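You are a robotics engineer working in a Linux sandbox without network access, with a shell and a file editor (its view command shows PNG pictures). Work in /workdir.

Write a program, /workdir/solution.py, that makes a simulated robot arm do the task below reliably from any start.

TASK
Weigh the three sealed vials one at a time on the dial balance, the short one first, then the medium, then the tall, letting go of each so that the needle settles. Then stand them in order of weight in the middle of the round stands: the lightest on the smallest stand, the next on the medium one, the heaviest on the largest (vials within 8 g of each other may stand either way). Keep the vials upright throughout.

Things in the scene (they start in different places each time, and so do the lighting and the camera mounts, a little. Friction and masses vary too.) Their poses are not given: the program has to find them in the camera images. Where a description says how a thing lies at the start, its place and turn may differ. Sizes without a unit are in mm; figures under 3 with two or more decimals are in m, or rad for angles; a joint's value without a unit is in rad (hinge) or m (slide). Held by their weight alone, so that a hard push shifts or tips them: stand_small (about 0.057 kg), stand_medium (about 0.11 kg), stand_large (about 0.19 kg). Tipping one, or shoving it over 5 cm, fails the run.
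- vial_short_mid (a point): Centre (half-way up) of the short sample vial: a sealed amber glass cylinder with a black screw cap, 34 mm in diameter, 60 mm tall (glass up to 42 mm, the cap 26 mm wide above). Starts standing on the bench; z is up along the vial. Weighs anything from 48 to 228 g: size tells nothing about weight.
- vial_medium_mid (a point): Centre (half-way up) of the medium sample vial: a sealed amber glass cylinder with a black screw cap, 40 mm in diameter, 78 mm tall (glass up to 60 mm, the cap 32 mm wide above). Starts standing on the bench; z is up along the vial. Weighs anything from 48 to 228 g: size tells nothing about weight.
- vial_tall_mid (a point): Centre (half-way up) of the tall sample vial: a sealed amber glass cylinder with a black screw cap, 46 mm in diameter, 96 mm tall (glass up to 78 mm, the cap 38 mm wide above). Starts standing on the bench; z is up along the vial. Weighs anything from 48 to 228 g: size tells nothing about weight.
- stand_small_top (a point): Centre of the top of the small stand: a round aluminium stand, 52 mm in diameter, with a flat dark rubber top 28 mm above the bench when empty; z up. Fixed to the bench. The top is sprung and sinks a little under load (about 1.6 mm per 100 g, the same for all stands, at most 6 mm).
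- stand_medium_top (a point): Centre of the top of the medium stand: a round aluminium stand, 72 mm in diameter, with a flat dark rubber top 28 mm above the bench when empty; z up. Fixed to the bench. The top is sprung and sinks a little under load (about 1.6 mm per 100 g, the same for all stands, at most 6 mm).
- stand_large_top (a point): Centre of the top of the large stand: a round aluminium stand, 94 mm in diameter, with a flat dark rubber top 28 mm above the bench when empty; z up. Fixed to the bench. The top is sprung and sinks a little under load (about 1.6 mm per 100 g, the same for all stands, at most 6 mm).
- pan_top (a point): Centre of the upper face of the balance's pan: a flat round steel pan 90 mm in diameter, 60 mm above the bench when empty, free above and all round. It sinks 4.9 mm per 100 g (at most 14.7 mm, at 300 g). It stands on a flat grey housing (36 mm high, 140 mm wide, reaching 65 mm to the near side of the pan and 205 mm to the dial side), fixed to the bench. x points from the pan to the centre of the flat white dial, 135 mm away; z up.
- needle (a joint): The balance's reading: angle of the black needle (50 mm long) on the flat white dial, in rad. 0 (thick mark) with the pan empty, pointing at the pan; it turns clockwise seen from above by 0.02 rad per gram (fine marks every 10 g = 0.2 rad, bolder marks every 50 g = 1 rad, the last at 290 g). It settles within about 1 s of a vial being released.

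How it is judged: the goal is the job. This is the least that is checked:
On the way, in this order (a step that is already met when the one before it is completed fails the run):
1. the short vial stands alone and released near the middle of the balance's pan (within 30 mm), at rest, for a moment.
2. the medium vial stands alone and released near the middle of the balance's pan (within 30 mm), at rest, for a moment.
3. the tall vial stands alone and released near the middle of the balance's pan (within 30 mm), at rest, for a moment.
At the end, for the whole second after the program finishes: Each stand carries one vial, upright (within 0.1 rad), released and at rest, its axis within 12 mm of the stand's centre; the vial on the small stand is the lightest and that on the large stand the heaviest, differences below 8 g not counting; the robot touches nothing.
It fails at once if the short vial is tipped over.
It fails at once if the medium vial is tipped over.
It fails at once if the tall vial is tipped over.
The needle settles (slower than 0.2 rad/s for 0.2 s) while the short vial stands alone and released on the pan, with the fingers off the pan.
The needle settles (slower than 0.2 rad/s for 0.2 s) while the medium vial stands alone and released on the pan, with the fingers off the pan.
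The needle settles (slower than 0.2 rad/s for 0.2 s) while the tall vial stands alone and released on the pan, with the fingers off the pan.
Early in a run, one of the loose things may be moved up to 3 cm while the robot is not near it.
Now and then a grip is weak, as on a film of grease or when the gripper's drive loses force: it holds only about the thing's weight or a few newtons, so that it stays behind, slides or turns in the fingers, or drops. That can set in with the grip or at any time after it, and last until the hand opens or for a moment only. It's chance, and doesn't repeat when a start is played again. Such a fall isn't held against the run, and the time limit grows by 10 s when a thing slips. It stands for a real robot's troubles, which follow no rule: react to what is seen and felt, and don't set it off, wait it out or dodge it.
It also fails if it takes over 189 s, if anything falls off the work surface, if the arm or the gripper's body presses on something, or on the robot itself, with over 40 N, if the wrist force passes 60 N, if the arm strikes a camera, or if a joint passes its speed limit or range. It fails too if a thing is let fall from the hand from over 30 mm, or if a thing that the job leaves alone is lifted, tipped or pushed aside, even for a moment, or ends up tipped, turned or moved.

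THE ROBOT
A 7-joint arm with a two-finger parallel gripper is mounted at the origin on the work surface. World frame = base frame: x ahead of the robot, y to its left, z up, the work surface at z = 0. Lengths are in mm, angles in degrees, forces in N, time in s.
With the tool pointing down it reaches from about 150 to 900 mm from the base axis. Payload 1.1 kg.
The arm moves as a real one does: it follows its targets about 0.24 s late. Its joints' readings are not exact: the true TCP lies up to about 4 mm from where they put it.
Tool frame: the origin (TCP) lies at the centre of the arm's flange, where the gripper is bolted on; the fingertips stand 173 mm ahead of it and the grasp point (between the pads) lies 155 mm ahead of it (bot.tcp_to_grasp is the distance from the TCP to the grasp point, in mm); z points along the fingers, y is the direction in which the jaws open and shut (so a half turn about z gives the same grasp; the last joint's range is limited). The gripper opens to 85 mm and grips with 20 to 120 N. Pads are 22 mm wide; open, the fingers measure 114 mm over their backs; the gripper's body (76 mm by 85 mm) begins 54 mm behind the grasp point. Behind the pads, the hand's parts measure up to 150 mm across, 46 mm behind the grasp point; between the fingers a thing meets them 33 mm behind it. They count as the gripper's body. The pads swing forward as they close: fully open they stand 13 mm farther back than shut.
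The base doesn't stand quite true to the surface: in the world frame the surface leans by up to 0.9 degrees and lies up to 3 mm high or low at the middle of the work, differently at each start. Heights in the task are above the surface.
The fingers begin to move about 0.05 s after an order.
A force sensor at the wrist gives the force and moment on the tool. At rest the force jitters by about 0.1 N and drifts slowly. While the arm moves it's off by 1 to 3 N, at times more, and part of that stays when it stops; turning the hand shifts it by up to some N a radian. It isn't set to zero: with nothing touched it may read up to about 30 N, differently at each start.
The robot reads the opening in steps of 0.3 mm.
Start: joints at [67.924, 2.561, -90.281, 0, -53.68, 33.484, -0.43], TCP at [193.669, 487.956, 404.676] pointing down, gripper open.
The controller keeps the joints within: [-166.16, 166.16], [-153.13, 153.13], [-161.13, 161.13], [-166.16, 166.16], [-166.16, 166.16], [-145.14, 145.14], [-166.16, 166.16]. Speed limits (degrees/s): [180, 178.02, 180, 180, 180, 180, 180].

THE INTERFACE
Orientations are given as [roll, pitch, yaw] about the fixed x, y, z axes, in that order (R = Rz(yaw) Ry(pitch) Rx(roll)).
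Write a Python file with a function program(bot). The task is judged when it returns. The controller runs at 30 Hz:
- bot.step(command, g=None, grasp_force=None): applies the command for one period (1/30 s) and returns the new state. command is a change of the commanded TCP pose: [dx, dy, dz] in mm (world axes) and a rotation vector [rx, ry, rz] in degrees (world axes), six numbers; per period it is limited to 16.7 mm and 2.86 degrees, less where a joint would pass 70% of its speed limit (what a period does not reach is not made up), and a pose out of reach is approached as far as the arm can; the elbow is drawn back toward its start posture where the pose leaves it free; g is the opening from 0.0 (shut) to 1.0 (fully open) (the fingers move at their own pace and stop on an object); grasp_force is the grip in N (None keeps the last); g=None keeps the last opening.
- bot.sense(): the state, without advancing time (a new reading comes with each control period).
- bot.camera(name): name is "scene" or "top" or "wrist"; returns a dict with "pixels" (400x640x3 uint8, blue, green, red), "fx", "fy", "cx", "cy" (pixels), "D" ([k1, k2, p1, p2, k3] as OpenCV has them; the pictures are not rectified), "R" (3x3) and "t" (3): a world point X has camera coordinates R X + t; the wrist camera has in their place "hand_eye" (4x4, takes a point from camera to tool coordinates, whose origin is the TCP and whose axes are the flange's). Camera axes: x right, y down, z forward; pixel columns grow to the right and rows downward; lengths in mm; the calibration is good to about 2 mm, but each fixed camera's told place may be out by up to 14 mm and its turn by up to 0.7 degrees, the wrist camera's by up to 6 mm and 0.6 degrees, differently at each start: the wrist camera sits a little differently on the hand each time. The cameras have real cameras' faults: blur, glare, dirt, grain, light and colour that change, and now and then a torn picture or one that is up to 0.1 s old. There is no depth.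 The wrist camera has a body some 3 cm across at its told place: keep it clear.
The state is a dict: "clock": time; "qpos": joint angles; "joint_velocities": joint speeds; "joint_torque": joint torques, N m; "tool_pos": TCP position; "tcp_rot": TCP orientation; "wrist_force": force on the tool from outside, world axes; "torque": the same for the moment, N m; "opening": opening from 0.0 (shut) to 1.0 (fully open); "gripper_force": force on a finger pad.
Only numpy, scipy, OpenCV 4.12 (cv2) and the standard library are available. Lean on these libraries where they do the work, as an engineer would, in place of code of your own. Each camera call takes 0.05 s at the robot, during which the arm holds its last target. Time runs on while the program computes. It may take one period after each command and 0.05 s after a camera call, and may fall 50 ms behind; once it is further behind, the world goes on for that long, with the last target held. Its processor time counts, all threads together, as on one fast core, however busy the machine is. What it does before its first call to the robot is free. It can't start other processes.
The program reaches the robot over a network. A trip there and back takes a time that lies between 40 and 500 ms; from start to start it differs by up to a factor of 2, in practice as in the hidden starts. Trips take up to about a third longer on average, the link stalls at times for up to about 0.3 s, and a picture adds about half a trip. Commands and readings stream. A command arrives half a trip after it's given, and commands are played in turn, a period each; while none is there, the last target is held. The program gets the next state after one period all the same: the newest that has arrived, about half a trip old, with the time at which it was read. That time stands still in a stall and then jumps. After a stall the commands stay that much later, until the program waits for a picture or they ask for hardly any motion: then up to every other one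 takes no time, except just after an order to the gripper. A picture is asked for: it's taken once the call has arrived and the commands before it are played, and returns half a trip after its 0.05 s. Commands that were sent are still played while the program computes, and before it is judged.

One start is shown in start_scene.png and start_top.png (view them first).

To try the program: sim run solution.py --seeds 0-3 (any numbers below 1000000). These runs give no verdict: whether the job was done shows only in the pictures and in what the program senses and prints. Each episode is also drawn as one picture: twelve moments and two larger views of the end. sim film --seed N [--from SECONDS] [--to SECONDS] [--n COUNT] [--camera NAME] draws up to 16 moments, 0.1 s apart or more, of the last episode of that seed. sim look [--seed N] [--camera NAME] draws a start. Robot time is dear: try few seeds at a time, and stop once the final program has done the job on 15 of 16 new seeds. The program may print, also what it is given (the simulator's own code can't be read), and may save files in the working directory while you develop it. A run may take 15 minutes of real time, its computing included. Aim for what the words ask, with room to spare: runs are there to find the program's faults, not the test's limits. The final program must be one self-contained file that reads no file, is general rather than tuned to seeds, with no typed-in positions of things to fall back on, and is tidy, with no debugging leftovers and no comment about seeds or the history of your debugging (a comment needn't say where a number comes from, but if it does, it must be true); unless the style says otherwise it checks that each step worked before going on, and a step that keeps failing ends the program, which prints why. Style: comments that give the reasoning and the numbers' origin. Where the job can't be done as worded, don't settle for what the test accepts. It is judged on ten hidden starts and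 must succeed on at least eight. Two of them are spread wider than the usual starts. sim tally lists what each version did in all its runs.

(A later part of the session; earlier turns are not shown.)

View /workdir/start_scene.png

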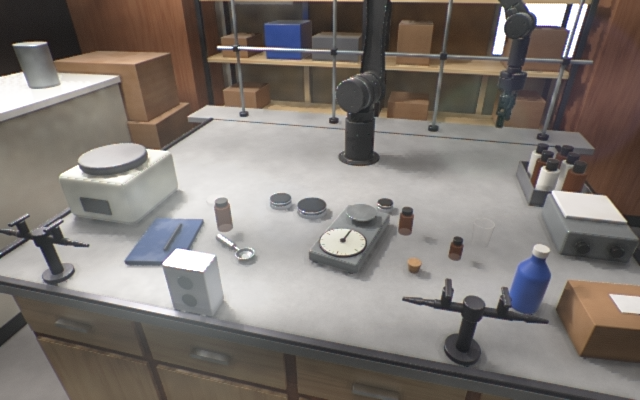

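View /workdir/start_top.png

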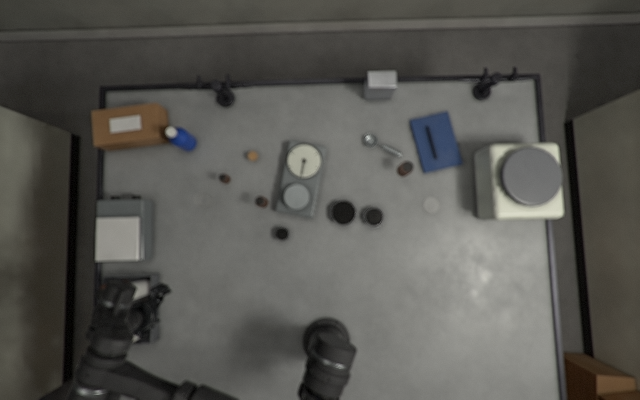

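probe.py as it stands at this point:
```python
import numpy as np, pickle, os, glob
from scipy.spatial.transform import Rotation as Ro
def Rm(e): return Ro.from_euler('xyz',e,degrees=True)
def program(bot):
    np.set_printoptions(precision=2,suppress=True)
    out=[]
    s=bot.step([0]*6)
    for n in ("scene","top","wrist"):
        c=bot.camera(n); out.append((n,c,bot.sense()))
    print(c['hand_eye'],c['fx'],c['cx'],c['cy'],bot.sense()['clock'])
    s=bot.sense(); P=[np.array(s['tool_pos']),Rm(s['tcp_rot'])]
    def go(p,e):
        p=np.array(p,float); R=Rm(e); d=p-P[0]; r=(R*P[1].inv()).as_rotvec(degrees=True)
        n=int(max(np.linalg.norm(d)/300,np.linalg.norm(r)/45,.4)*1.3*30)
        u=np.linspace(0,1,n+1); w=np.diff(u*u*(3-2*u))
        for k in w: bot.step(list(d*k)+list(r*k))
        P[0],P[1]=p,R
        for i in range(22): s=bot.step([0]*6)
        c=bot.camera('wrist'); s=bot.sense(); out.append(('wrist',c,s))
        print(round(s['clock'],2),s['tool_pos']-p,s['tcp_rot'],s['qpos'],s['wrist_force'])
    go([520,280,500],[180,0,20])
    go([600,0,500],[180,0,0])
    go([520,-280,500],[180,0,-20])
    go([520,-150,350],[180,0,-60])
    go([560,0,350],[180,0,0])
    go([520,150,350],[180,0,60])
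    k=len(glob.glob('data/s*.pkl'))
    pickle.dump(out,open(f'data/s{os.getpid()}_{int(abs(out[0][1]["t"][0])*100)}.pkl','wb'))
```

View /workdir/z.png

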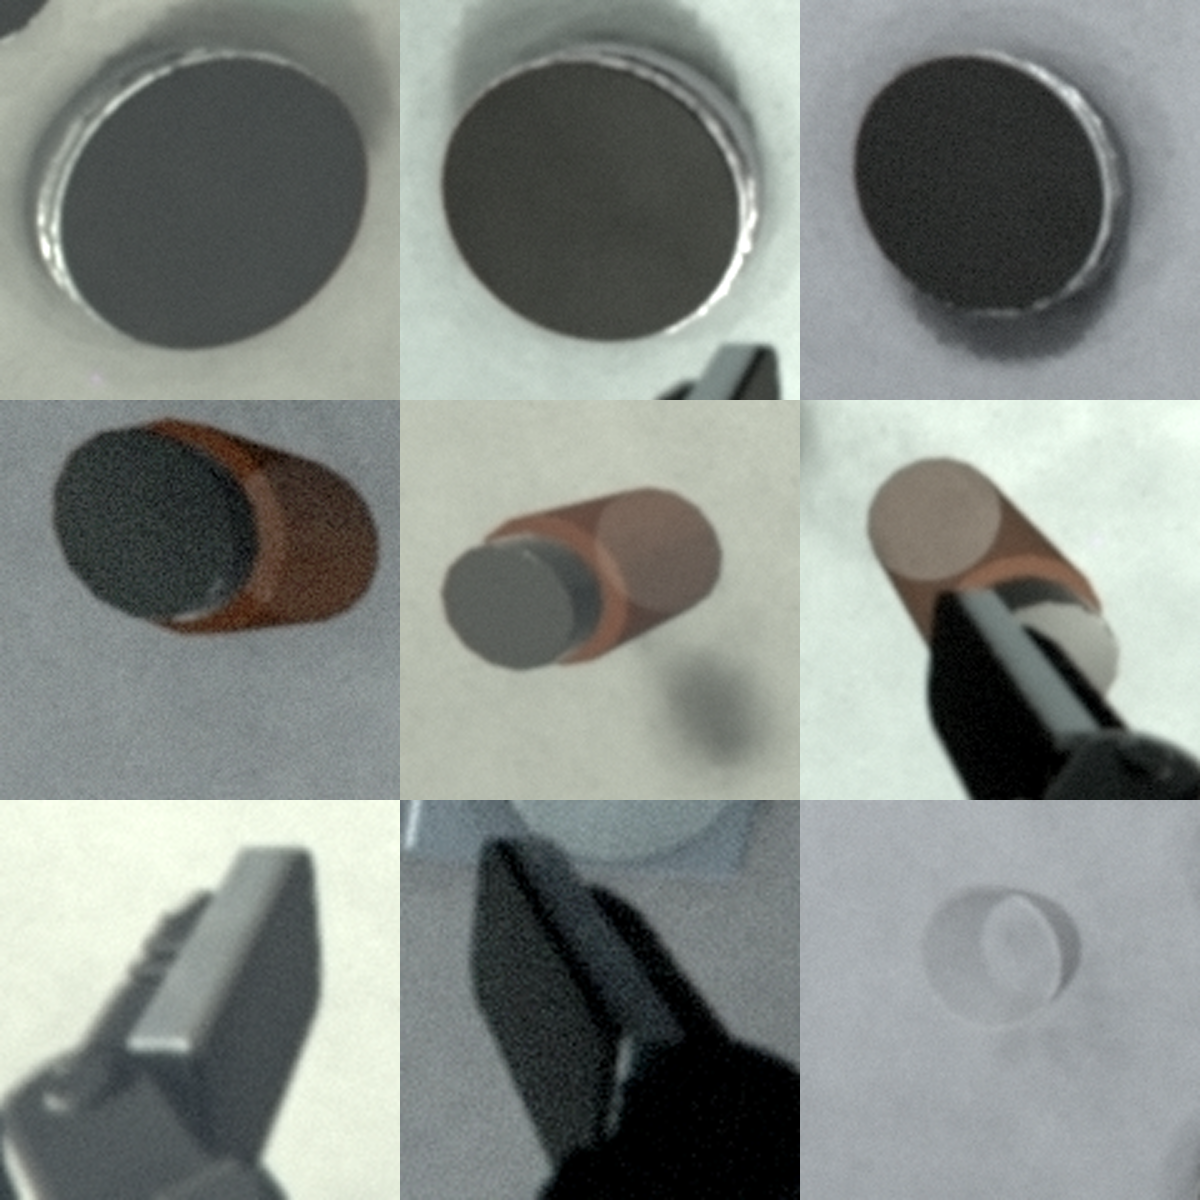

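```bash
cd /workdir; cat > p1.py <<'E'
import itertools
from collections import namedtuple

import cv2
import numpy as np
from scipy import ndimage, optimize
from scipy.spatial.transform import Rotation

cv2.setNumThreads(1)  # all threads' processor time is charged, so more of them gain nothing

# ---------------------------------------------------------------- the things (mm, from the task)
Vial = namedtuple("Vial", "name radius height cap_radius")
Disc = namedtuple("Disc", "name radius height shade")  # shade: +1 darker than its rim, -1 brighter
VIALS = (Vial("short vial", 17, 60, 13), Vial("medium vial", 20, 78, 16), Vial("tall vial", 23, 96, 19))
STANDS = (Disc("small stand", 26, 28, 1), Disc("medium stand", 36, 28, 1), Disc("large stand", 47, 28, 1))
PAN = Disc("pan", 45, 60, 0)  # steel: mirrors the lamps, so either brighter or darker
DIAL = Disc("dial", 62, 38, -1)  # the white face; size and height measured in wrist pictures
CAP_HEIGHT = 18
PAN_TO_DIAL = 135
HOUSING_HEIGHT = 36
RAD_PER_GRAM = 0.02

# ---------------------------------------------------------------- the hand (mm, from the task)
FULL_OPENING = 85
PAD_HALF_WIDTH = 11
TIP_OPEN = 160  # flange to fingertips: 173 shut, 13 less when fully open
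TIP_SHUT = 173

UP = np.array([0.0, 0.0, 1.0])


class Failure(Exception):
    """A step that cannot be completed; the text says why."""


def transform(rotation, translation):
    matrix = np.eye(4)
    matrix[:3, :3], matrix[:3, 3] = rotation.as_matrix(), translation
    return matrix


def apply(matrix, points):
    return np.asarray(points) @ matrix[:3, :3].T + matrix[:3, 3]


def tool_pose(state):
    return transform(Rotation.from_euler("xyz", state["tcp_rot"], degrees=True), state["tool_pos"])


def sample(image, pixels):
    """Bilinear look-up in an image at a 2-D array of (u, v) positions."""
    return cv2.remap(image, pixels.astype(np.float32), None, cv2.INTER_LINEAR, borderMode=cv2.BORDER_REPLICATE)


# ================================================================ pictures
class Picture:
    """A wrist picture, reduced to two channels that depend little on lighting, with its pose."""

    def __init__(self, shot, state, hand_eye):
        self.focal = np.array([shot["fx"], shot["fy"]])
        self.centre = np.array([shot["cx"], shot["cy"]])  # the wrist camera's D is all zero
        self.tool = tool_pose(state)
        self.opening = state["opening"] * FULL_OPENING
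        colour = cv2.GaussianBlur(shot["pixels"].astype(np.float32), (0, 0), 0.9)
        # Most of any picture is grey bench, so the median gives exposure and white balance.
        colour /= np.maximum(np.median(colour[:280:4, ::4].reshape(-1, 3), axis=0), 1)
        blue, green, red = cv2.split(colour)
        grey = (blue + 2 * green + red) / 4
        self.light = np.log(grey + 0.25)  # the offsets keep grain in black areas from blowing up
        self.amber = (red - (2 * green + blue) / 3) / (grey + 0.25)
        self.set_mount(hand_eye)

    def set_mount(self, hand_eye):
        self.hand_eye = hand_eye
        self.camera = self.tool @ hand_eye
        self.to_camera = np.linalg.inv(self.camera)
        self.free = self._free_mask()

    def pixels_of(self, camera_points):
        depth = np.maximum(camera_points[..., 2:], 1.0)
        return camera_points[..., :2] / depth * self.focal + self.centre

    def project(self, points):
        return self.pixels_of(apply(self.to_camera, points))

    def _free_mask(self):
        """1 where the picture shows the scene, 0 on the border and where the hand hides it."""
        mask = np.zeros(self.light.shape, np.uint8)
        mask[3:-3, 3:-3] = 1
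        half = self.opening / 2
        tip = TIP_OPEN if self.opening > 80 else TIP_SHUT
        boxes = [((-39, 39), (-44, 44), (70, 102))]  # body; then each side's pad and linkage
        for side in (-1, 1):
            boxes.append(((-12.5, 12.5), (side * (half - 1), side * (half + 15)), (115, tip + 2)))
            boxes.append(((-20, 20), (side * max(half - 12, 18), side * (half + 34)), (85, tip - 43)))
        to_camera = np.linalg.inv(self.hand_eye)
        for box in boxes:
            corners = self.pixels_of(apply(to_camera, list(itertools.product(*box))))
            cv2.fillConvexPoly(mask, cv2.convexHull(corners.astype(np.int32)), 0)
        return mask

    def sees(self, pixels):
        u, v = np.moveaxis(np.rint(pixels).astype(int), -1, 0)
        rows, columns = self.free.shape
        return self.free[np.clip(v, 0, rows - 1), np.clip(u, 0, columns - 1)] > 0

    def on_plane(self, image, grid, height):
        """An image of this picture resampled onto a level grid, and where that is valid."""
        to_world = np.array([[0, grid.step, grid.x0], [grid.step, 0, grid.y0], [0, 0, height], [0, 0, 1]])
        intrinsics = np.diag([*self.focal, 1.0])
        intrinsics[:2, 2] = self.centre
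        warp = intrinsics @ self.to_camera[:3] @ to_world
        size = (grid.columns, grid.rows)
        return (cv2.warpPerspective(image, warp, size, flags=cv2.INTER_LINEAR | cv2.WARP_INVERSE_MAP),
                cv2.warpPerspective(self.free, warp, size, flags=cv2.INTER_NEAREST | cv2.WARP_INVERSE_MAP))


class Grid(namedtuple("Grid", "x0 y0 step rows columns")):
    """A level grid of cells: rows along x, columns along y."""

    def xy(self, cells):
        return np.asarray(cells, float) * self.step + [self.x0, self.y0]

    def cell(self, xy):
        cell = np.rint((np.asarray(xy)[..., :2] - [self.x0, self.y0]) / self.step).astype(int)
        return tuple(np.moveaxis(np.clip(cell, 0, [self.rows - 1, self.columns - 1]), -1, 0))

    def all_xy(self):
        return self.xy(np.moveaxis(np.indices((self.rows, self.columns)), 0, -1))


# The part of the bench that is searched: from near the base to the edge of the arm's easy reach.
BENCH = Grid(180, -560, 2.0, 340, 561)


# ================================================================ fitting outlines to edges
# An outline is a set of edge points in the thing's own frame (origin: middle of its base), each
# with a direction that leads out of the thing and the sign that the step in light and in amber
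# has along that direction (light 0: either sign; amber 0: not used).
Outline = namedtuple("Outline", "points tangents outward light amber")
Fit = namedtuple("Fit", "position tilt quality share")


def arc(radius, height, angles, light, amber):
    radial = np.stack([np.cos(angles), np.sin(angles), 0 * angles], axis=1)
    ones = np.ones(len(angles))
    return Outline(radius * radial + height * UP, np.cross(UP, radial), radial, light * ones, amber * ones)


def line(start, end, count, outward, light, amber):
    start, end, ones = np.asarray(start, float), np.asarray(end, float), np.ones(count)
    points = np.linspace(start, end, 2 * count + 1)[1::2]
    tangent = (end - start) / np.linalg.norm(end - start)
    return Outline(points, np.outer(ones, tangent), np.outer(ones, outward), light * ones, amber * ones)


def join(parts):
    return Outline(*map(np.concatenate, zip(*parts)))


def outline_of(thing, eye):
    """The edges of a disc or vial that show from `eye` (the camera, in the thing's frame)."""
    ring = np.linspace(-np.pi, np.pi, 64, endpoint=False)
    if isinstance(thing, Disc):
        return arc(thing.radius, thing.height, ring, thing.shade, 0)
    shoulder = thing.height - CAP_HEIGHT
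    bearing, distance = np.arctan2(eye[1], eye[0]), np.hypot(eye[0], eye[1])
    grazing = np.arccos(thing.radius / max(distance, thing.radius))
    near = np.abs(ring) < grazing
    parts = [arc(thing.radius, 0, bearing + ring[near], 0, -1),
             arc(thing.radius, shoulder, bearing + ring[~near], 0, -1)]
    # The flanks get as many points as their foreshortened length is worth.
    count = int(shoulder * distance / np.linalg.norm(eye) / 2.5)
    if count and grazing:
        for angle in (bearing - grazing, bearing + grazing):
            radial = np.array([np.cos(angle), np.sin(angle), 0])
            parts.append(line(thing.radius * radial, thing.radius * radial + shoulder * UP, count, radial, 0, -1))
    glass = join(parts)
    hidden = np.zeros(len(glass.points), bool)
    for height in np.linspace(shoulder, thing.height, 4):  # sight lines that pass through the cap
        along = (height - glass.points[:, 2:]) / (eye[2] - glass.points[:, 2:])
        crossing = glass.points + along * (eye - glass.points)
        hidden |= np.hypot(crossing[:, 0], crossing[:, 1]) < thing.cap_radius + 1
    glass = Outline(*(field[~hidden] for field in glass))
    # The cap's top and the near half of its foot both border on amber.
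    foot = ring[np.abs(ring) < np.arccos(thing.cap_radius / max(distance, thing.cap_radius))]
    return join([glass, arc(thing.cap_radius, thing.height, ring, 0, 1),
                 arc(thing.cap_radius, shoulder, bearing + foot[::2], 0, 1)])


def image_normals(outline, to_pixels):
    """Pixel positions of an outline's points and their outward unit normals in the picture."""
    pixels = to_pixels(outline.points)
    along = to_pixels(outline.points + 0.1 * outline.tangents) - pixels
    normals = along[:, ::-1] * [1, -1] / (np.linalg.norm(along, axis=1, keepdims=True) + 1e-9)
    out = to_pixels(outline.points + 0.1 * outline.outward) - pixels
    return pixels, normals * np.sign(np.sum(normals * out, axis=1, keepdims=True))


def edge_strength(picture, outline, pixels, normals):
    """The step across each point (per pixel), counted as far as it has the expected sign."""
    ahead, behind = pixels + 0.7 * normals[:, None], pixels - 0.7 * normals[:, None]
    light, amber = ((sample(image, ahead) - sample(image, behind)) / 1.4 for image in (picture.light, picture.amber))
    signs = outline.light[:, None]
    return np.where(signs == 0, np.abs(light), signs * light) + 1.5 * outline.amber[:, None] * amber


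def support(strength):
    """Edge strength as a vote from 0 to 1; 0.03 per pixel is a few times the grain."""
    strength = np.maximum(strength, 0)
    return strength ** 2 / (strength ** 2 + 0.03 ** 2)


def best_shift(picture, outline, pixels, normals, reach):
    """The shift of the whole outline, up to `reach` pixels, that puts it on the most edges."""
    steps = np.arange(-reach, reach + 0.1, 1.5)
    shifts = np.stack(np.meshgrid(steps, steps), axis=-1).reshape(-1, 2)
    strength = edge_strength(picture, outline, pixels[:, None] + shifts, normals)
    return shifts[np.argmax(np.sqrt(np.maximum(strength, 0)).sum(axis=0))]


def nearest_edges(picture, outline, pixels, normals, reach):
    """For each point, the offset along its normal to the best edge nearby, and that edge's vote."""
    offsets = np.arange(-reach, reach + 0.1, 0.25)
    strength = edge_strength(picture, outline, pixels[:, None] + offsets[:, None] * normals[:, None], normals)
    best = np.argmax(strength, axis=1)
    is_peak = (best > 0) & (best < len(offsets) - 1)
    return offsets[best], support(strength[np.arange(len(best)), best]) * is_peak


def align(picture, model, spread, reach, masked=True):
    """Fit the parameters of `model` to the picture's edges; they start at 0, expected within `spread`.

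    model(parameters) gives an outline and a function (points, parameters) -> pixels. Returns the
    parameters, the mean vote of the visible points and the share of the points that are visible.
    """
    spread = np.asarray(spread, float)
    parameters = np.zeros(len(spread))
    for window in (None, 3.5, 2.5, 2.0, 2.0):  # first a plain shift, then each point on its own
        outline, to_pixels = model(parameters)
        pixels, normals = image_normals(outline, lambda points: to_pixels(points, parameters))
        seen = picture.sees(pixels) | (not masked)
        if seen.sum() < 12:
            return parameters, 0.0, 0.0
        outline, pixels, normals = Outline(*(field[seen] for field in outline)), pixels[seen], normals[seen]
        if window is None:
            offsets, votes = normals @ best_shift(picture, outline, pixels, normals, reach), np.ones(len(pixels))
        else:
            offsets, votes = nearest_edges(picture, outline, pixels, normals, window)
        # Linear in parameters measured in units of their spread, so the prior is the identity.
        slopes = np.stack([np.sum((to_pixels(outline.points, parameters + 0.01 * change) - pixels) * normals, axis=1)
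                           for change in np.diag(spread)], axis=1) / 0.01
        weights = votes
        for _ in range(4):  # reweighting drops the points that caught some other edge
            weighted = slopes.T * weights
            step = np.linalg.solve(weighted @ slopes + np.eye(len(spread)), weighted @ offsets - parameters / spread)
            weights = votes / (1 + ((offsets - slopes @ step) / 0.8) ** 2)
        parameters = parameters + step * spread
    return parameters, weights.mean(), seen.mean()


def fit_thing(picture, thing, guess, reach, height_spread=3.0, tilt_axis=None):
    """Fit a thing whose base is within about `reach` mm of `guess`; it may lean about `tilt_axis`."""
    guess = np.asarray(guess, float)
    middle = thing.height * UP / 2

    def pose(parameters):
        turn = Rotation.identity() if tilt_axis is None else Rotation.from_rotvec(parameters[3] * tilt_axis)
        return transform(turn, guess + parameters[:3] + middle - turn.apply(middle))

    def model(parameters):
        eye = apply(np.linalg.inv(pose(parameters)), picture.camera[:3, 3])
        return outline_of(thing, eye), lambda points, p: picture.project(apply(pose(p), points))

    scale = picture.focal[0] / max(apply(picture.to_camera, guess + middle)[2], 50)
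    spread = [50, 50, height_spread] + ([] if tilt_axis is None else [0.05])
    parameters, quality, share = align(picture, model, spread, min(reach * scale, 45))
    return Fit(pose(parameters)[:3, 3], 0.0 if tilt_axis is None else parameters[3], quality, share)


def fit_fingertips(picture):
    """How far the camera sits from its told place on the hand, from the fully open fingers."""
    half, width, parts = FULL_OPENING / 2, PAD_HALF_WIDTH, []
    for side in (-1, 1):
        y, inward = side * half, (0, -side, 0)
        parts += [line((width, y + side, TIP_OPEN), (width, y + 6 * side, TIP_OPEN), 12, UP, 1, 0),
                  line((width - 1, y, TIP_OPEN), (1 - width, y, TIP_OPEN), 16, inward, 1, 0),
                  line((-width, y, TIP_OPEN - 2), (-width, y, TIP_OPEN - 26), 16, inward, 1, 0)]
    outline, to_camera = join(parts), np.linalg.inv(picture.hand_eye)

    def to_pixels(points, shift):
        return picture.pixels_of(apply(to_camera, points - shift))

    # The mount may be out by 6 mm and 0.6 degrees: some 24 pixels at the fingertips.
    best = (None, 0.0)
    for depth in (-5, 0, 5):
        start = depth * picture.hand_eye[:3, 2]
        shift, quality, _ = align(picture, lambda _: (outline, lambda points, p: to_pixels(points, start + p)),
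                                  [6, 6, 6], 27, masked=False)
        if quality > best[1]:
            best = (start + shift, quality)
    return best
E
cat > t1.py <<'E'
from p1 import *
import pickle,glob
np.set_printoptions(precision=2,suppress=True)
for f in sorted(glob.glob('data/s*.pkl')):
    o=pickle.load(open(f,'rb'))
    print(f)
    for n,c,s in o[2:]:
        p=Picture(c,s,np.array(c['hand_eye'])); print(*fit_fingertips(p))
E
python3 t1.py
```

```text
data/s2485_10292.pkl
[3.62 4.25 4.23] 0.496359050823753
[1.85 3.36 7.21] 0.5014738025344918
[3.71 4.32 3.73] 0.5183812378389615
[2.02 3.28 6.22] 0.43034104873139145
[1.68 3.55 7.35] 0.5412328876862
[4.12 3.94 2.87] 0.4745196600581549
[2.08 3.48 6.73] 0.5012715671740355
data/s2487_13645.pkl
[ 6.15 -1.45  0.91] 0.4587661667823124
[ 13.28   2.48 -11.71] 0.4187253839773529
[ 4.61 -1.07  0.68] 0.5698561661030155
[ 4.34 -1.14  0.63] 0.6164901292961733
[ 4.51 -1.22  0.22] 0.5184286687694205
[ 4.54 -1.09  0.72] 0.5688890485402578
[ 13.83   2.71 -12.39] 0.42915740162012433
data/s2490_13932.pkl
[ 1.23 -0.4   4.48] 0.46170580989649024
[ 1.26 -0.04  4.45] 0.4971127171380088
[ 1.13 -0.12  4.81] 0.4725060334794208
[0.89 0.03 5.08] 0.4996709906149244
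[ 1.05 -0.05  4.99] 0.4400431262296083
[-0.95 -0.51  4.13] 0.4139937905566646
[ 1.26 -0.37  4.56] 0.494560771168638
data/s2491_10240.pkl
[ 0.79 -0.03 -2.83] 0.48441939234379644
[ 0.54 -0.17 -2.21] 0.48799514574353053
[ 0.88 -0.25 -2.82] 0.4878287407828232
[ 0.81 -0.42 -2.65] 0.4749624871866953
[-1.52 -0.63 -3.38] 0.5374307916543848
[-1.58 -0.62 -3.07] 0.6393602859994849
[ 0.72 -0.07 -2.61] 0.4947429503529374
```

```bash
cd /workdir; cat > t1.py <<'E'
from p1 import *
import pickle,glob
np.set_printoptions(precision=2,suppress=True)
rows=[]
for f in sorted(glob.glob('data/s*.pkl')):
    o=pickle.load(open(f,'rb'))
    P=[Picture(c,s,np.array(c['hand_eye'])) for n,c,s in o[2:]]
    p=P[0]; p.light=np.median([q.light for q in P],axis=0)
    sh,q=fit_fingertips(p); print(sh,q)
    im=np.clip(np.exp(p.light)*200-40,0,255).astype('u1')[255:385,180:500]
    im=cv2.cvtColor(cv2.resize(im,None,fx=4,fy=4,interpolation=cv2.INTER_CUBIC),8)
    T=np.linalg.inv(p.hand_eye)
    for s in(-1,1):
        pts=np.array([(11,s*49,160),(11,s*42.5,160),(-11,s*42.5,160),(-11,s*42.5,130)])
        px=(p.pixels_of(apply(T,pts-sh))-[180,255]+.5)*4
        cv2.polylines(im,[px.astype('i4')],False,(0,0,255))
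    rows.append(np.hstack([im[:,:320],im[:,-320:]]))
cv2.imwrite('z.png',np.vstack([np.hstack(rows[:2]),np.hstack(rows[2:])]))
E
python3 t1.py
```

View /workdir/z.png

```text
[1.81 3.44 6.95] 0.4866543691137312
[ 5.52 -1.01  1.01] 0.4889212203061245
[ 1.43 -0.    4.47] 0.4448825301115646
[ 0.59 -0.33 -2.49] 0.5151493656556991
```

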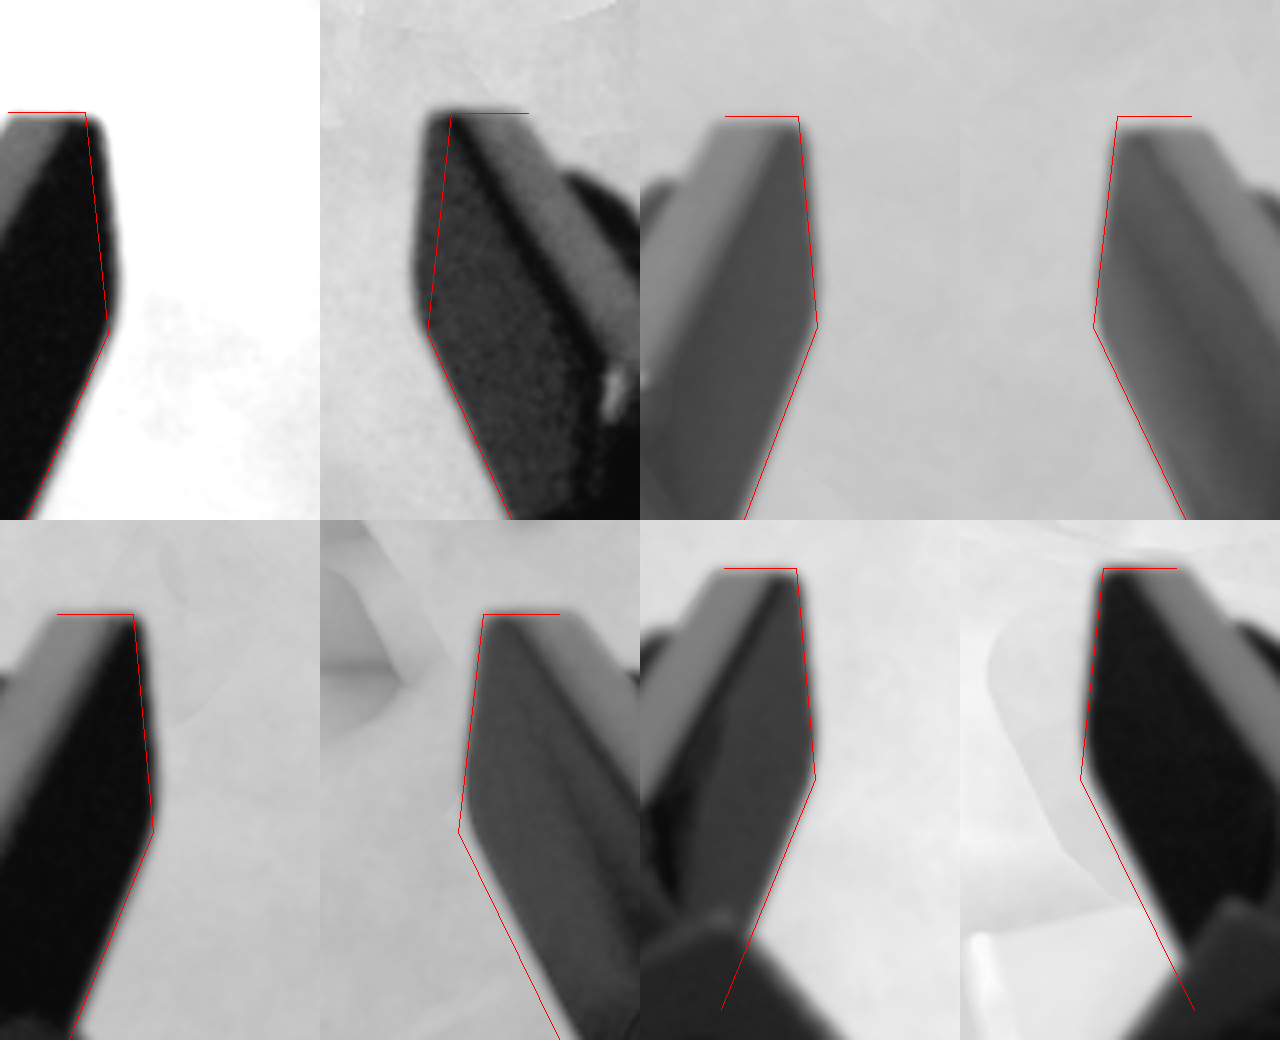

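```bash
cd /workdir; python3 - <<'E'
s=open('p1.py').read()
s=s.replace('''self.light = np.log(grey + 0.25)  # the offsets keep grain in black areas from blowing up
        self.amber = (red - (2 * green + blue) / 3) / (grey + 0.25)''','''self.light = grey
        self.amber = (red - (2 * green + blue) / 3) / (grey + 0.25)  # the offset tames grain in black areas''')
s=s.replace("line((width - 1, y, TIP_OPEN), (1 - width, y, TIP_OPEN), 16","line((width - 2, y, TIP_OPEN), (4 - width, y, TIP_OPEN), 16").replace("(-width, y, TIP_OPEN - 2), (-width, y, TIP_OPEN - 26)","(-width, y, TIP_OPEN - 4), (-width, y, TIP_OPEN - 24)")
open('p1.py','w').write(s)
E
cat > t2.py <<'E'
import p1
from p1 import *
import pickle,glob
np.set_printoptions(precision=2,suppress=True)
for f in sorted(glob.glob('data/s*.pkl')):
    o=pickle.load(open(f,'rb'))
    P=[Picture(c,s,np.array(c['hand_eye'])) for n,c,s in o[2:]]
    p=P[0]; p.light=np.median([q.light for q in P],axis=0)
    print(f)
    for w in (8.5,9,9.5,10,10.5,11):
        p1.PAD_HALF_WIDTH=w; print(w,*fit_fingertips(p))
E
python3 t2.py
```

```text
data/s2485_10292.pkl
8.5 [2.77 3.86 1.15] 0.47390795073536646
9 [3.36 3.74 1.14] 0.5967176975863013
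9.5 [3.49 3.63 1.44] 0.7404146179811687
10 [3.41 3.61 1.88] 0.7297128940767036
10.5 [3.7  3.71 2.02] 0.5418287069580505
11 [3.39 2.94 4.03] 0.4859714169930929
data/s2487_13645.pkl
8.5 [ 4.75 -1.28 -0.33] 0.4827841606634062
9 [ 5.41 -1.33 -0.52] 0.528179157478672
9.5 [ 6.11 -1.13 -0.54] 0.5905017155484938
10 [ 6.16 -1.1  -0.18] 0.684367331584847
10.5 [ 6.06 -1.09  0.18] 0.6713508119993453
11 [ 6.01 -1.17  0.37] 0.5147061523178416
data/s2490_13932.pkl
8.5 [ 2.4  -0.42  2.95] 0.6545304838273907
9 [ 1.88 -0.43  2.93] 0.6381796084277694
9.5 [ 1.01 -0.41  2.64] 0.7168960069821169
10 [ 1.02 -0.44  3.04] 0.819876228087156
10.5 [ 1.11 -0.38  3.38] 0.6071991815115573
11 [ 1.79 -0.2   3.38] 0.47612819392152256
data/s2491_10240.pkl
8.5 [-1.31 -0.39 -3.73] 0.5247512035619534
9 [-0.33 -0.28 -4.04] 0.45839416510137077
9.5 [ 0.15 -0.48 -4.11] 0.6265066774254086
10 [ 0.19 -0.49 -3.67] 0.8039487218253566
10.5 [ 0.26 -0.46 -3.28] 0.7077470509012873
11 [ 0.83 -0.28 -3.29] 0.5492816276640657
```

```bash
cd /workdir; sed -i 's/^PAD_HALF_WIDTH = 11/PAD_HALF_WIDTH = 10  # as the outline shows in pictures: the 22 mm pads have rounded edges/' p1.py
cat > p2.py <<'E'


# ================================================================ finding the things
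MIN_QUALITY = 0.4
MIN_SHARE = 0.7


def is_good(fit, share=MIN_SHARE):
    return fit.quality > MIN_QUALITY and fit.share > share


def peaks(score, count, separation):
    """Bench positions of the highest local maxima of a map."""
    score, found = score.copy(), []
    for _ in range(count):
        row, column = np.unravel_index(np.argmax(score), score.shape)
        found.append(BENCH.xy([row, column]))
        cv2.circle(score, (int(column), int(row)), int(separation / BENCH.step), -1.0, -1)
    return found


def disc_candidates(pictures, discs, count):
    """Likely places of discs of one height: a ring filter on the pictures laid on that plane."""
    flow, views = 0, 0
    for picture in pictures:
        light, valid = picture.on_plane(picture.light, BENCH, discs[0].height)
        gradient = np.dstack([cv2.Sobel(light, -1, 0, 1), cv2.Sobel(light, -1, 1, 0)]) / 8
        # Strong edges are levelled off so that a whole ring counts for more than a glint.
        flow = flow + gradient * (valid / (np.hypot(gradient[..., 0], gradient[..., 1]) + 0.05))[..., None]
        views = views + valid
    flow = (flow / (views[..., None] + 0.5)).astype(np.float32)
    found = []
    for disc in discs:
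        half = int(disc.radius / BENCH.step) + 4
        offsets = (np.indices((2 * half + 1,) * 2) - half) * BENCH.step
        distance = np.hypot(*offsets) + 1e-6
        ring = np.exp(-0.5 * ((distance - disc.radius) / 2.5) ** 2) * disc.shade / distance
        score = sum(cv2.filter2D(flow[..., axis], -1, ring * offsets[axis]) for axis in (0, 1))
        found += peaks(score, count, 30)
    return found


def vial_candidates(pictures, count):
    """Likely places of vials: amber from every side, which holds near a vial's foot."""
    total, views = 0, 0
    for picture in pictures:
        amber, valid = picture.on_plane(np.clip(picture.amber, 0, 0.2), BENCH, 15)
        total, views = total + amber * valid, views + valid
    return peaks(cv2.GaussianBlur((total / (views + 0.5)).astype(np.float32), (0, 0), 10 / BENCH.step), count, 45)


def identify(pictures, things, candidates, reach):
    """Give each thing the candidate that it fits best. Returns {thing: [(picture, fit), ...]}."""
    places = []
    for xy in candidates:
        if all(np.linalg.norm(xy - other) > 12 for other in places):
            places.append(xy)
    scores, sightings = np.zeros((len(things), len(places))), {}
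    for (i, thing), (j, xy) in itertools.product(enumerate(things), enumerate(places)):
        middle = np.append(xy, thing.height / 2)
        fits = [(picture, fit_thing(picture, thing, np.append(xy, 0), reach))
                for picture in pictures if picture.sees(picture.project(middle))]
        fits = [(picture, fit) for picture, fit in fits if fit.share > MIN_SHARE]
        scores[i, j] = sum(fit.quality for _, fit in fits) / (len(fits) + 0.3)
        sightings[i, j] = [(picture, fit) for picture, fit in fits if is_good(fit)]
    DEBUG(things, places, scores)
    pairs = zip(*optimize.linear_sum_assignment(scores, maximize=True))
    return {things[i]: sightings[i, j] for i, j in pairs if sightings[i, j]}


def needle_bearing(picture, dial_base):
    """World bearing of the needle, and how much darker it is than the face (0 to 1)."""
    angles = np.radians(np.arange(0, 360, 0.5))
    rays = np.stack([np.cos(angles), np.sin(angles), 0 * angles], axis=1)
    # Between the hub and the marks only the needle is dark. It rides a little above the face.
    pixels = picture.project(dial_base + (DIAL.height + 3) * UP + rays[:, None] * np.linspace(14, 44, 16)[:, None])
    if not picture.sees(pixels).all():
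        return 0.0, 0.0
    light = sample(picture.light, pixels).mean(axis=1)
    # Shadows are broad and the needle is narrow, so compare with a 40 degree running median.
    darkness = 1 - light / ndimage.median_filter(light, 81, mode="wrap")
    darkness = ndimage.gaussian_filter1d(darkness, 5, mode="wrap")
    return angles[np.argmax(darkness)], darkness.max()


def heading(angle):
    return np.array([np.cos(angle), np.sin(angle), 0.0])


def mean_position(sightings):
    return np.median([fit.position for _, fit in sightings], axis=0)


def find_things(pictures):
    """Sightings of the vials, stands, dial and pan; things that were not found are left out."""
    found = identify(pictures, VIALS, vial_candidates(pictures, 6), 14)
    found.update(identify(pictures, STANDS, disc_candidates(pictures, STANDS, 2), 6))
    found.update(identify(pictures, [DIAL], disc_candidates(pictures, [DIAL], 2), 6))
    if DIAL in found:  # with the pan empty, the needle points at it
        bearing, _ = max((needle_bearing(picture, fit.position) for picture, fit in found[DIAL]), key=lambda b: b[1])
        pan = mean_position(found[DIAL]) + PAN_TO_DIAL * heading(bearing)
        found.update(identify(pictures, [PAN], [pan[:2]], 8))
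    return found


def calibrate(found, told_mount, fingertip_shift):
    """Adjust camera mount, bench plane and places together so that all sightings agree.

    Returns the mount, the plane (height at MIDDLE, slopes in x and y) and {thing: (x, y)}.
    """
    things = list(found)
    rows = [(i, picture, fit.position + thing.height * UP) for i, thing in enumerate(things)
            for picture, fit in found[thing]]
    index = np.array([i for i, _, _ in rows])
    heights = np.array([thing.height for thing in things])
    to_tool = np.array([np.linalg.inv(picture.tool) for _, picture, _ in rows])
    seen = np.array([apply(picture.to_camera, top) for _, picture, top in rows])
    tips = TIP_OPEN * UP
    tips_seen = apply(np.linalg.inv(told_mount), tips - fingertip_shift)
    # Half the task's bounds: mount 0.6 degrees and 6 mm; bench 3 mm (+4 of the arm), 0.9 degrees.
    spread = np.array([0.005] * 3 + [3.0] * 3 + [4.0, 0.008, 0.008])

    def unpack(x):
        mount = transform(Rotation.from_rotvec(x[:3]), [0, 0, 0]) @ told_mount
        mount[:3, 3] = told_mount[:3, 3] + x[3:6]
        return mount, x[6:9], x[9:].reshape(-1, 2)

    def residuals(x):
        mount, plane, xy = unpack(x)
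        tops = np.column_stack([xy, plane[0] + (xy - MIDDLE) @ plane[1:] + heights, np.ones(len(xy))])
        expected = apply(np.linalg.inv(mount), np.einsum("nij,nj->ni", to_tool, tops[index])[:, :3])
        bearings = expected[:, :2] / expected[:, 2:] - seen[:, :2] / seen[:, 2:]
        # Bearings are good to about a pixel (1/400); range, from apparent size, to about 1.5 %.
        return np.concatenate([bearings.ravel() * 400, (expected[:, 2] / seen[:, 2] - 1) / 0.015,
                               (apply(mount, tips_seen) - tips) / FS, x[:9] / spread])

    start = np.concatenate([np.zeros(9)] + [mean_position(found[thing])[:2] for thing in things])
    r = optimize.least_squares(residuals, start, loss="soft_l1", x_scale="jac")
    DEBUG(r.x[:9]*([57.3]*3+[1]*4+[57.3]*2), 'rms', np.sqrt(np.mean(r.fun[:2*len(rows)]**2)), r.fun[-12:-9]*FS, [round(np.mean(r.fun[2*len(rows):3*len(rows)][index==i])*1.5,1) for i in range(len(things))])
    mount, plane, xy = unpack(r.x)
    return mount, plane, dict(zip(things, xy))

MIDDLE = np.array([500.0, 0.0])
FS = 0.7
def DEBUG(*a): pass
E
cat p1.py p2.py > per.py
cat > t2.py <<'E'
import per,time
from per import *
import pickle,glob
np.set_printoptions(precision=2,suppress=True,linewidth=150)
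per.DEBUG=lambda *a:print(a[2]) if isinstance(a[0],(tuple,list)) else print(*a)
for f in sorted(glob.glob('data/s*.pkl')):
    o=pickle.load(open(f,'rb'))
    he=np.array(o[2][1]['hand_eye'])
    P=[Picture(c,s,he) for n,c,s in o[3:]]
    p=Picture(*o[2][1:],he); p.light=np.median([q.light for q in P],axis=0)
    sh,q=fit_fingertips(p); print(f,sh,q)
    he2=he.copy(); he2[:3,3]+=sh
    for p in P:p.set_mount(he2)
    t=time.time(); F=find_things(P); print(time.time()-t)
    for k,v in F.items(): print(k.name,[(f.position,round(float(f.quality),2)) for _,f in v])
    per.FS=.7; calibrate(F,he,sh)
    per.FS=100; calibrate(F,he,sh)
E
python3 t2.py | sed 's/array//g;s/np.float64//g'
```

```text
data/s2485_10292.pkl [3.43 3.6  1.78] 0.7102642303042389
[[0.26 0.32 0.17 0.33 0.16 0.19]
 [0.31 0.56 0.12 0.18 0.13 0.17]
 [0.51 0.21 0.11 0.12 0.15 0.16]]
[[0.36 0.21 0.21 0.28 0.1  0.2 ]
 [0.21 0.11 0.35 0.23 0.18 0.28]
 [0.11 0.07 0.18 0.11 0.3  0.18]]
[[0.84 0.12]]
[[0.76]]
1.155348539352417
short vial [(([ 464.94, -419.34,  -10.46]), 0.43)]
medium vial [(([485.47, 251.74, -10.17]), 0.53), (([483.88, 259.09,  -9.75]), 0.7), (([485.79, 253.72,  -9.68]), 0.61)]
tall vial [(([ 657.97, -177.11,  -10.65]), 0.54), (([ 659.52, -171.89,   -9.38]), 0.54), (([ 660.4 , -173.74,   -6.27]), 0.6)]
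small stand [(([607.29, 315.43,  -1.71]), 0.45)]
medium stand [(([ 510.26, -259.  ,   -9.98]), 0.52)]
dial [(([607.51,  97.32, -10.78]), 0.89), (([605.79, 104.8 ,  -8.78]), 0.92), (([606.7 , 105.25,  -6.7 ]), 0.9), (([608.73,  98.25,  -7.52]), 0.9)]
pan [(([476.8 ,  66.29,  -4.07]), 0.8), (([475.81,  67.63,  -4.33]), 0.89), (([476.71,  68.83,  -2.22]), 0.81)]
[-0.08  0.22  0.03  3.26  3.63  1.32 -3.16  0.13  0.37] rms 0.483216439583213 [ 0.33  0.18 -0.14] [(-1.0), (-2.5), (-1.3), (-0.2), (-1.1), (-1.7), (-0.3)]
[-0.05  0.18  0.04  4.06  4.08 -0.72 -1.33  0.08  0.41] rms 0.4656839056443217 [ 1.02  0.52 -2.25] [(-0.9), (-2.4), (-1.1), (-0.2), (-1.0), (-1.6), (-0.2)]
data/s2487_13645.pkl [ 6.13 -1.11 -0.22] 0.6741597835075278
[[0.23 0.   0.17 0.52 0.12 0.13]
 [0.54 0.   0.27 0.17 0.14 0.08]
 [0.18 0.   0.59 0.1  0.14 0.06]]
[[0.32 0.19 0.24 0.27 0.   0.17]
 [0.1  0.12 0.27 0.16 0.15 0.13]
 [0.1  0.06 0.12 0.07 0.49 0.16]]
[[0.72 0.1 ]]
[[0.64]]
1.0219571590423584
short vial [(([673.77, 206.99,  -7.76]), 0.53), (([673.29, 214.05,  -7.66]), 0.66)]
medium vial [(([389.47, 255.7 ,  -6.  ]), 0.64), (([390.43, 258.48,  -3.91]), 0.6)]
tall vial [(([525.5 , 196.11,  -3.1 ]), 0.57), (([524.98, 200.8 ,  -7.06]), 0.68), (([525.83, 200.91,  -3.15]), 0.69), (([526.11, 198.27,  -1.96]), 0.61)]
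large stand [(([ 365.54, -243.07,  -13.54]), 0.75)]
dial [(([661.3 ,  27.75,  -8.72]), 0.93)]
pan [(([528.73,  57.71,  -6.59]), 0.61), (([530.29,  61.78,  -4.86]), 0.64), (([533.2 ,  59.69,  -1.28]), 0.88), (([530.48,  62.22,  -2.58]), 0.62)]
[ 0.19 -0.04 -0.32  6.03 -1.01 -0.22 -2.08  0.17  0.52] rms 0.3343194445369691 [-0.15  0.15 -0.04] [(-1.9), (-1.4), (-1.0), (-3.1), (-1.6), (-0.5)]
[ 0.18  0.02 -0.29  5.43 -0.74 -0.83 -1.55  0.19  0.56] rms 0.3254826726438454 [-0.63  0.4  -0.57] [(-1.9), (-1.4), (-1.1), (-3.0), (-1.7), (-0.6)]
data/s2490_13932.pkl [ 1.02 -0.46  3.11] 0.8424228923590132
[[0.   0.15 0.55 0.14 0.11 0.15]
 [0.   0.14 0.21 0.17 0.12 0.16]
 [0.   0.05 0.12 0.37 0.13 0.13]]
[[0.34 0.45 0.17 0.18 0.02]
 [0.15 0.09 0.36 0.27 0.  ]
 [0.08 0.02 0.23 0.25 0.  ]]
[[0.76 0.1 ]]
[[0.57]]
1.0320603847503662
short vial [(([487.76, 105.65,  -8.53]), 0.56), (([467.57, 109.53,  -8.25]), 0.54), (([468.53, 116.77, -10.45]), 0.62), (([467.52, 105.13,  -8.67]), 0.62)]
tall vial [(([ 579.65, -342.7 ,   -6.59]), 0.48)]
small stand [(([ 578.67, -345.67,   -2.24]), 0.58)]
medium stand [(([448.49, 273.56, -10.85]), 0.55)]
large stand [(([453.69, 254.49,  -0.39]), 0.44)]
dial [(([ 667.29, -114.21,  -10.02]), 0.93), (([ 670.51, -107.15,   -6.27]), 0.86), (([ 671.64, -109.47,   -4.17]), 0.71)]
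pan [(([ 530.55, -118.6 ,   -9.85]), 0.66), (([ 533.43, -116.56,   -5.07]), 0.76), (([ 533.47, -117.3 ,   -5.85]), 0.71)]
[-0.17  0.04  0.02  0.94 -0.22  2.88 -3.11  0.38  0.04] rms 3.160758715501749 [ 0.01  0.58 -0.2 ] [(-1.3), (-0.9), (0.2), (-1.8), (0.5), (-1.2), (-1.0)]
[-0.1  -0.    0.1   1.17  0.97 -0.08 -0.16  0.33  0.07] rms 3.109507798985165 [ 0.14  1.52 -3.21] [(-1.3), (-0.8), (0.3), (-1.8), (0.6), (-1.1), (-1.0)]
data/s2491_10240.pkl [ 0.22 -0.5  -3.7 ] 0.7642574558101353
[[0.16 0.27 0.   0.51 0.16 0.14]
 [0.1  0.53 0.   0.17 0.15 0.14]
 [0.08 0.18 0.   0.09 0.14 0.11]]
[[0.43 0.23 0.27 0.15 0.01 0.08]
 [0.14 0.09 0.18 0.24 0.16 0.09]
 [0.06 0.06 0.06 0.1  0.55 0.17]]
[[0.81 0.12]]
[[0.66]]
0.9417452812194824
short vial [(([524.54, 336.64,  -5.27]), 0.61), (([513.46, 358.8 ,  -6.53]), 0.56)]
medium vial [(([ 502.96, -299.17,   -8.07]), 0.69), (([ 504.02, -291.69,   -6.11]), 0.53)]
small stand [(([442.11, 338.  ,  -7.98]), 0.61)]
large stand [(([535.49, 139.57,  -3.05]), 0.42), (([532.03, 145.18,  -5.27]), 0.48), (([529.55, 145.97,  -8.61]), 0.72), (([532.33, 137.74, -12.16]), 0.73)]
dial [(([ 683.48, -140.27,   -8.04]), 0.93), (([ 687.29, -133.94,   -4.22]), 0.94)]
pan [(([ 551.77, -103.39,   -2.81]), 0.83), (([ 551.91, -101.21,   -1.04]), 0.53), (([ 553.04, -101.55,   -1.17]), 0.74), (([ 552.22, -103.58,   -2.25]), 0.72)]
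[-0.12  0.11  0.26  0.48 -0.19 -3.71  0.06  0.22  0.09] rms 2.566519353613351 [0.5  0.24 0.13] [(-1.8), (-1.6), (-2.1), (-2.3), (-1.8), (-0.6)]
[-0.12  0.03  0.3   1.89  0.19 -1.4  -2.76  0.15  0.05] rms 2.6634757780398624 [1.71 0.57 2.32] [(-1.6), (-1.5), (-1.9), (-2.1), (-1.7), (-0.4)]
```

```bash
cd /workdir; sed -i 's/"small stand", 26/"small stand", 24.5/;s/"medium stand", 36/"medium stand", 34.5/;s/"large stand", 47/"large stand", 45.5/;s/"dial", 62/"dial", 61/' p1.py; cat p1.py p2.py > per.py; python3 t2.py | sed 's/array//g;s/np.float64//g' | grep -v '^[a-z]* vial'
```

```text
data/s2485_10292.pkl [3.43 3.6  1.78] 0.7102642303042389
[[0.26 0.32 0.17 0.33 0.16 0.19]
 [0.31 0.56 0.12 0.18 0.13 0.17]
 [0.51 0.21 0.11 0.12 0.15 0.16]]
[[0.57 0.23 0.21 0.1  0.22]
 [0.2  0.11 0.68 0.18 0.5 ]
 [0.1  0.06 0.19 0.54 0.2 ]]
[[0.85 0.17]]
[[0.76]]
1.2176105976104736
small stand [(([605.4 , 314.98,  -7.53]), 0.56), (([605.12, 314.95,  -2.45]), 0.75)]
medium stand [(([ 512.44, -254.29,   -2.59]), 0.78), (([ 510.79, -253.32,  -10.29]), 0.68), (([ 511.78, -255.35,   -8.23]), 0.79)]
large stand [(([454.44, 378.3 ,  -7.75]), 0.7)]
dial [(([607.34, 100.27,  -4.47]), 0.92), (([606.85, 103.27,  -2.43]), 0.94), (([607.26, 103.53,  -2.08]), 0.9), (([607.96, 100.2 ,  -2.86]), 0.9)]
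pan [(([476.77,  66.4 ,  -3.89]), 0.81), (([475.86,  67.55,  -4.1 ]), 0.88), (([476.64,  68.98,  -2.37]), 0.81)]
[-0.08  0.19  0.03  3.2   3.59  1.37 -2.9   0.07  0.24] rms 0.498681921729095 [ 0.2   0.12 -0.14] [(-1.3), (-2.4), (-1.4), (-0.8), (-0.8), (-1.4), (-0.1), (-0.3)]
[-0.06  0.15  0.04  3.68  3.82 -0.57 -1.04  0.05  0.27] rms 0.4884364106248478 [ 0.59  0.3  -2.13] [(-1.2), (-2.4), (-1.4), (-0.8), (-0.7), (-1.5), (-0.1), (-0.3)]
data/s2487_13645.pkl [ 6.13 -1.11 -0.22] 0.6741597835075278
[[0.23 0.   0.17 0.52 0.12 0.13]
 [0.54 0.   0.27 0.17 0.14 0.08]
 [0.18 0.   0.59 0.1  0.14 0.06]]
[[0.61 0.23 0.22 0.01 0.21]
 [0.13 0.13 0.52 0.15 0.52]
 [0.07 0.07 0.1  0.68 0.15]]
[[0.74 0.09]]
[[0.64]]
1.1458468437194824
small stand [(([ 476.42, -265.56,   -4.6 ]), 0.71), (([ 476.62, -265.77,   -8.18]), 0.61), (([ 474.87, -265.69,   -8.78]), 0.7)]
medium stand [(([ 375.5 , -383.13,   -8.54]), 0.68)]
large stand [(([ 371.87, -243.17,   -6.97]), 0.78), (([ 371.38, -242.4 ,   -4.6 ]), 0.78)]
dial [(([661.69,  27.47,  -2.44]), 0.96)]
pan [(([528.77,  57.6 ,  -6.71]), 0.6), (([530.3 ,  61.69,  -4.68]), 0.64), (([533.23,  59.63,  -1.11]), 0.9), (([530.43,  62.26,  -2.77]), 0.62)]
[ 0.22 -0.07 -0.33  6.16 -1.04 -0.19 -2.25  0.18  0.63] rms 0.25917651457357005 [-0.08  0.05 -0.05] [(-2.0), (-1.5), (-1.1), (-0.7), (-0.5), (-0.1), (-0.2), (-0.5)]
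[ 0.23 -0.05 -0.33  6.   -0.97 -0.85 -1.59  0.18  0.64] rms 0.25573436158098717 [-0.22  0.11 -0.7 ] [(-2.0), (-1.5), (-1.1), (-0.6), (-0.5), (-0.1), (-0.2), (-0.5)]
data/s2490_13932.pkl [ 1.02 -0.46  3.11] 0.8424228923590132
[[0.   0.15 0.55 0.14 0.11 0.15]
 [0.   0.14 0.21 0.17 0.12 0.16]
 [0.   0.05 0.12 0.37 0.13 0.13]]
[[0.56 0.45 0.17 0.16 0.  ]
 [0.17 0.16 0.68 0.35 0.  ]
 [0.07 0.01 0.25 0.25 0.  ]]
[[0.78 0.11]]
[[0.57]]
0.9576301574707031
small stand [(([593.83, 311.33,  -7.55]), 0.56), (([594.96, 311.75,   0.11]), 0.74)]
medium stand [(([450.37, 267.83,  -7.41]), 0.65), (([453.33, 268.62,  -2.22]), 0.81), (([451.24, 268.52,  -6.54]), 0.79)]
dial [(([ 667.48, -112.48,   -3.72]), 0.94), (([ 669.32, -109.89,   -0.14]), 0.89), (([ 669.95, -111.2 ,    0.25]), 0.73)]
pan [(([ 530.48, -118.64,  -10.02]), 0.66), (([ 533.43, -116.57,   -5.04]), 0.76), (([ 533.45, -117.28,   -5.94]), 0.72)]
[-0.18  0.07 -0.05  0.78 -0.56  2.83 -3.06  0.89  0.06] rms 2.9916204972932796 [-0.07  0.37 -0.19] [(-1.3), (-1.1), (-0.6), (-0.6), (-0.2), (-1.2)]
[-0.14  0.09 -0.02  0.63  0.1  -0.11 -0.2   0.9   0.1 ] rms 2.9747089158209774 [-0.19  0.89 -3.11] [(-1.3), (-1.0), (-0.6), (-0.6), (-0.1), (-1.1)]
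data/s2491_10240.pkl [ 0.22 -0.5  -3.7 ] 0.7642574558101353
[[0.16 0.27 0.   0.51 0.16 0.14]
 [0.1  0.53 0.   0.17 0.15 0.14]
 [0.08 0.18 0.   0.09 0.14 0.11]]
[[0.65 0.23 0.65 0.13 0.01 0.18]
 [0.15 0.11 0.16 0.55 0.14 0.13]
 [0.08 0.06 0.07 0.08 0.71 0.2 ]]
[[0.82 0.11]]
[[0.65]]
0.9686646461486816
small stand [(([444.82, 332.19,  -6.52]), 0.67), (([447.06, 330.91,   1.65]), 0.83)]
medium stand [(([ 582.86, -336.33,  -11.51]), 0.72)]
large stand [(([532.8 , 139.73,  -5.24]), 0.8), (([531.62, 142.9 ,  -3.01]), 0.76), (([532.72, 141.89,   0.21]), 0.71), (([532.85, 140.07,  -3.36]), 0.77)]
dial [(([ 683.44, -138.22,   -1.75]), 0.96), (([ 685.37, -135.18,    0.3 ]), 0.94)]
pan [(([ 551.89, -103.36,   -2.65]), 0.82), (([ 551.86, -101.13,   -1.22]), 0.53), (([ 553.  , -101.6 ,   -1.14]), 0.73), (([ 552.21, -103.57,   -2.26]), 0.71)]
[-0.1   0.18  0.19  0.25 -0.37 -3.82 -0.35  0.38  0.05] rms 2.4248724272202935 [0.43 0.11 0.12] [(-1.7), (-1.6), (-0.6), (-2.5), (-0.8), (-0.4), (-0.6)]
[-0.1   0.11  0.21  1.22 -0.2  -1.46 -2.9   0.3   0.06] rms 2.4517835240234804 [1.24 0.25 2.38] [(-1.6), (-1.5), (-0.6), (-2.4), (-0.7), (-0.2), (-0.5)]
```

```bash
cd /workdir; sed -i 's/"small stand", 24.5/"small stand", 24.2/;s/"medium stand", 34.5/"medium stand", 34.2/;s/"large stand", 45.5/"large stand", 45.2/' p1.py; cat p1.py p2.py > per.py; cat > t3.py <<'E'
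from per import *
import pickle,glob
o=pickle.load(open(sorted(glob.glob('data/s*.pkl'))[0],'rb'))
he=np.array(o[2][1]['hand_eye'])
def cov(poses):
    n=0
    for x,y,z,yaw in poses:
        s=dict(tool_pos=[x,y,z],tcp_rot=[180,0,yaw],opening=1)
        p=Picture(o[2][1],s,he)
        v=p.on_plane(p.light,BENCH,0)[1]&p.on_plane(p.light,BENCH,70)[1]
        n=n+cv2.erode(v,cv2.getStructuringElement(2,(27,27)))
    return n
for poses in ([(400,380,580,15),(630,250,580,0),(480,80,580,0),(680,-80,580,0),(450,-230,580,0),(580,-350,580,-10)],
 [(430,330,600,0),(430,0,600,0),(430,-330,600,0),(640,-260,600,0),(660,0,600,0),(640,260,600,0)],
 [(470,300,620,0),(470,0,620,0),(470,-300,620,0),(660,-200,620,0),(660,200,620,0)]):
    n=cov(poses); print(poses)
    for x in range(800,240,-50): print(x,''.join(str(n[BENCH.cell([x,y])]) for y in range(550,-551,-25)))
E
python3 t3.py
```

```text
[(400, 380, 580, 15), (630, 250, 580, 0), (480, 80, 580, 0), (680, -80, 580, 0), (450, -230, 580, 0), (580, -350, 580, -10)]
800 000000000000000000000000000000000000000000000
750 000000000000111111111111211111111111110000000
700 111111111111222222222223322222222222211000000
650 111111111112222222222223332222222222222111111
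600 111111111112222222222233332222222222222211111
550 111111222234444444544555555444443333333322222
500 111123333344433333444444444333333222222232222
450 111112222222222223344332222322233222222222222
400 111122222222222223333322222222222111111111111
350 111122222222222233333332222222222211111111111
300 111222211111110011111110000111111211100000111
250 111111111000000011100000000000000000000000000
[(430, 330, 600, 0), (430, 0, 600, 0), (430, -330, 600, 0), (640, -260, 600, 0), (660, 0, 600, 0), (640, 260, 600, 0)]
800 000000000000000000000000000000000000000000000
750 111111112222222222233333322222222222111111111
700 111111112222222222233333322222222222111111111
650 111111112222222222333333332222222222211111111
600 111111122222222222333333332222222222211111111
550 222222233444444445555555555444444443322222222
500 222222334444433334555665555433333444332222222
450 111111223222222233332332222322222222111111111
400 111111122222222222222333222222222222211111111
350 111111122222222222223333222222222222211111111
300 111111222222222222223333322222222222221111111
250 000000111100000000011111100000000000010000000
[(470, 300, 620, 0), (470, 0, 620, 0), (470, -300, 620, 0), (660, -200, 620, 0), (660, 200, 620, 0)]
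800 000000000000000000000000000000000000000000000
750 111111111111111122222222222211111111111111111
700 111111111111111222222222222221111111111111111
650 111111111111111222222222222221111111111111111
600 111111111111112222222222222222111111111111111
550 222222223333334444445555444444333333222222222
500 222221122333344444455333344444433333311112222
450 211111122222233332233333322222322222211111111
400 111111222222222222333333332222222222221111111
350 111111222222222222333333332222222222221111111
300 100002222222211102222333322101111222222100000
250 000001111000000001111000000000000000000000000
```

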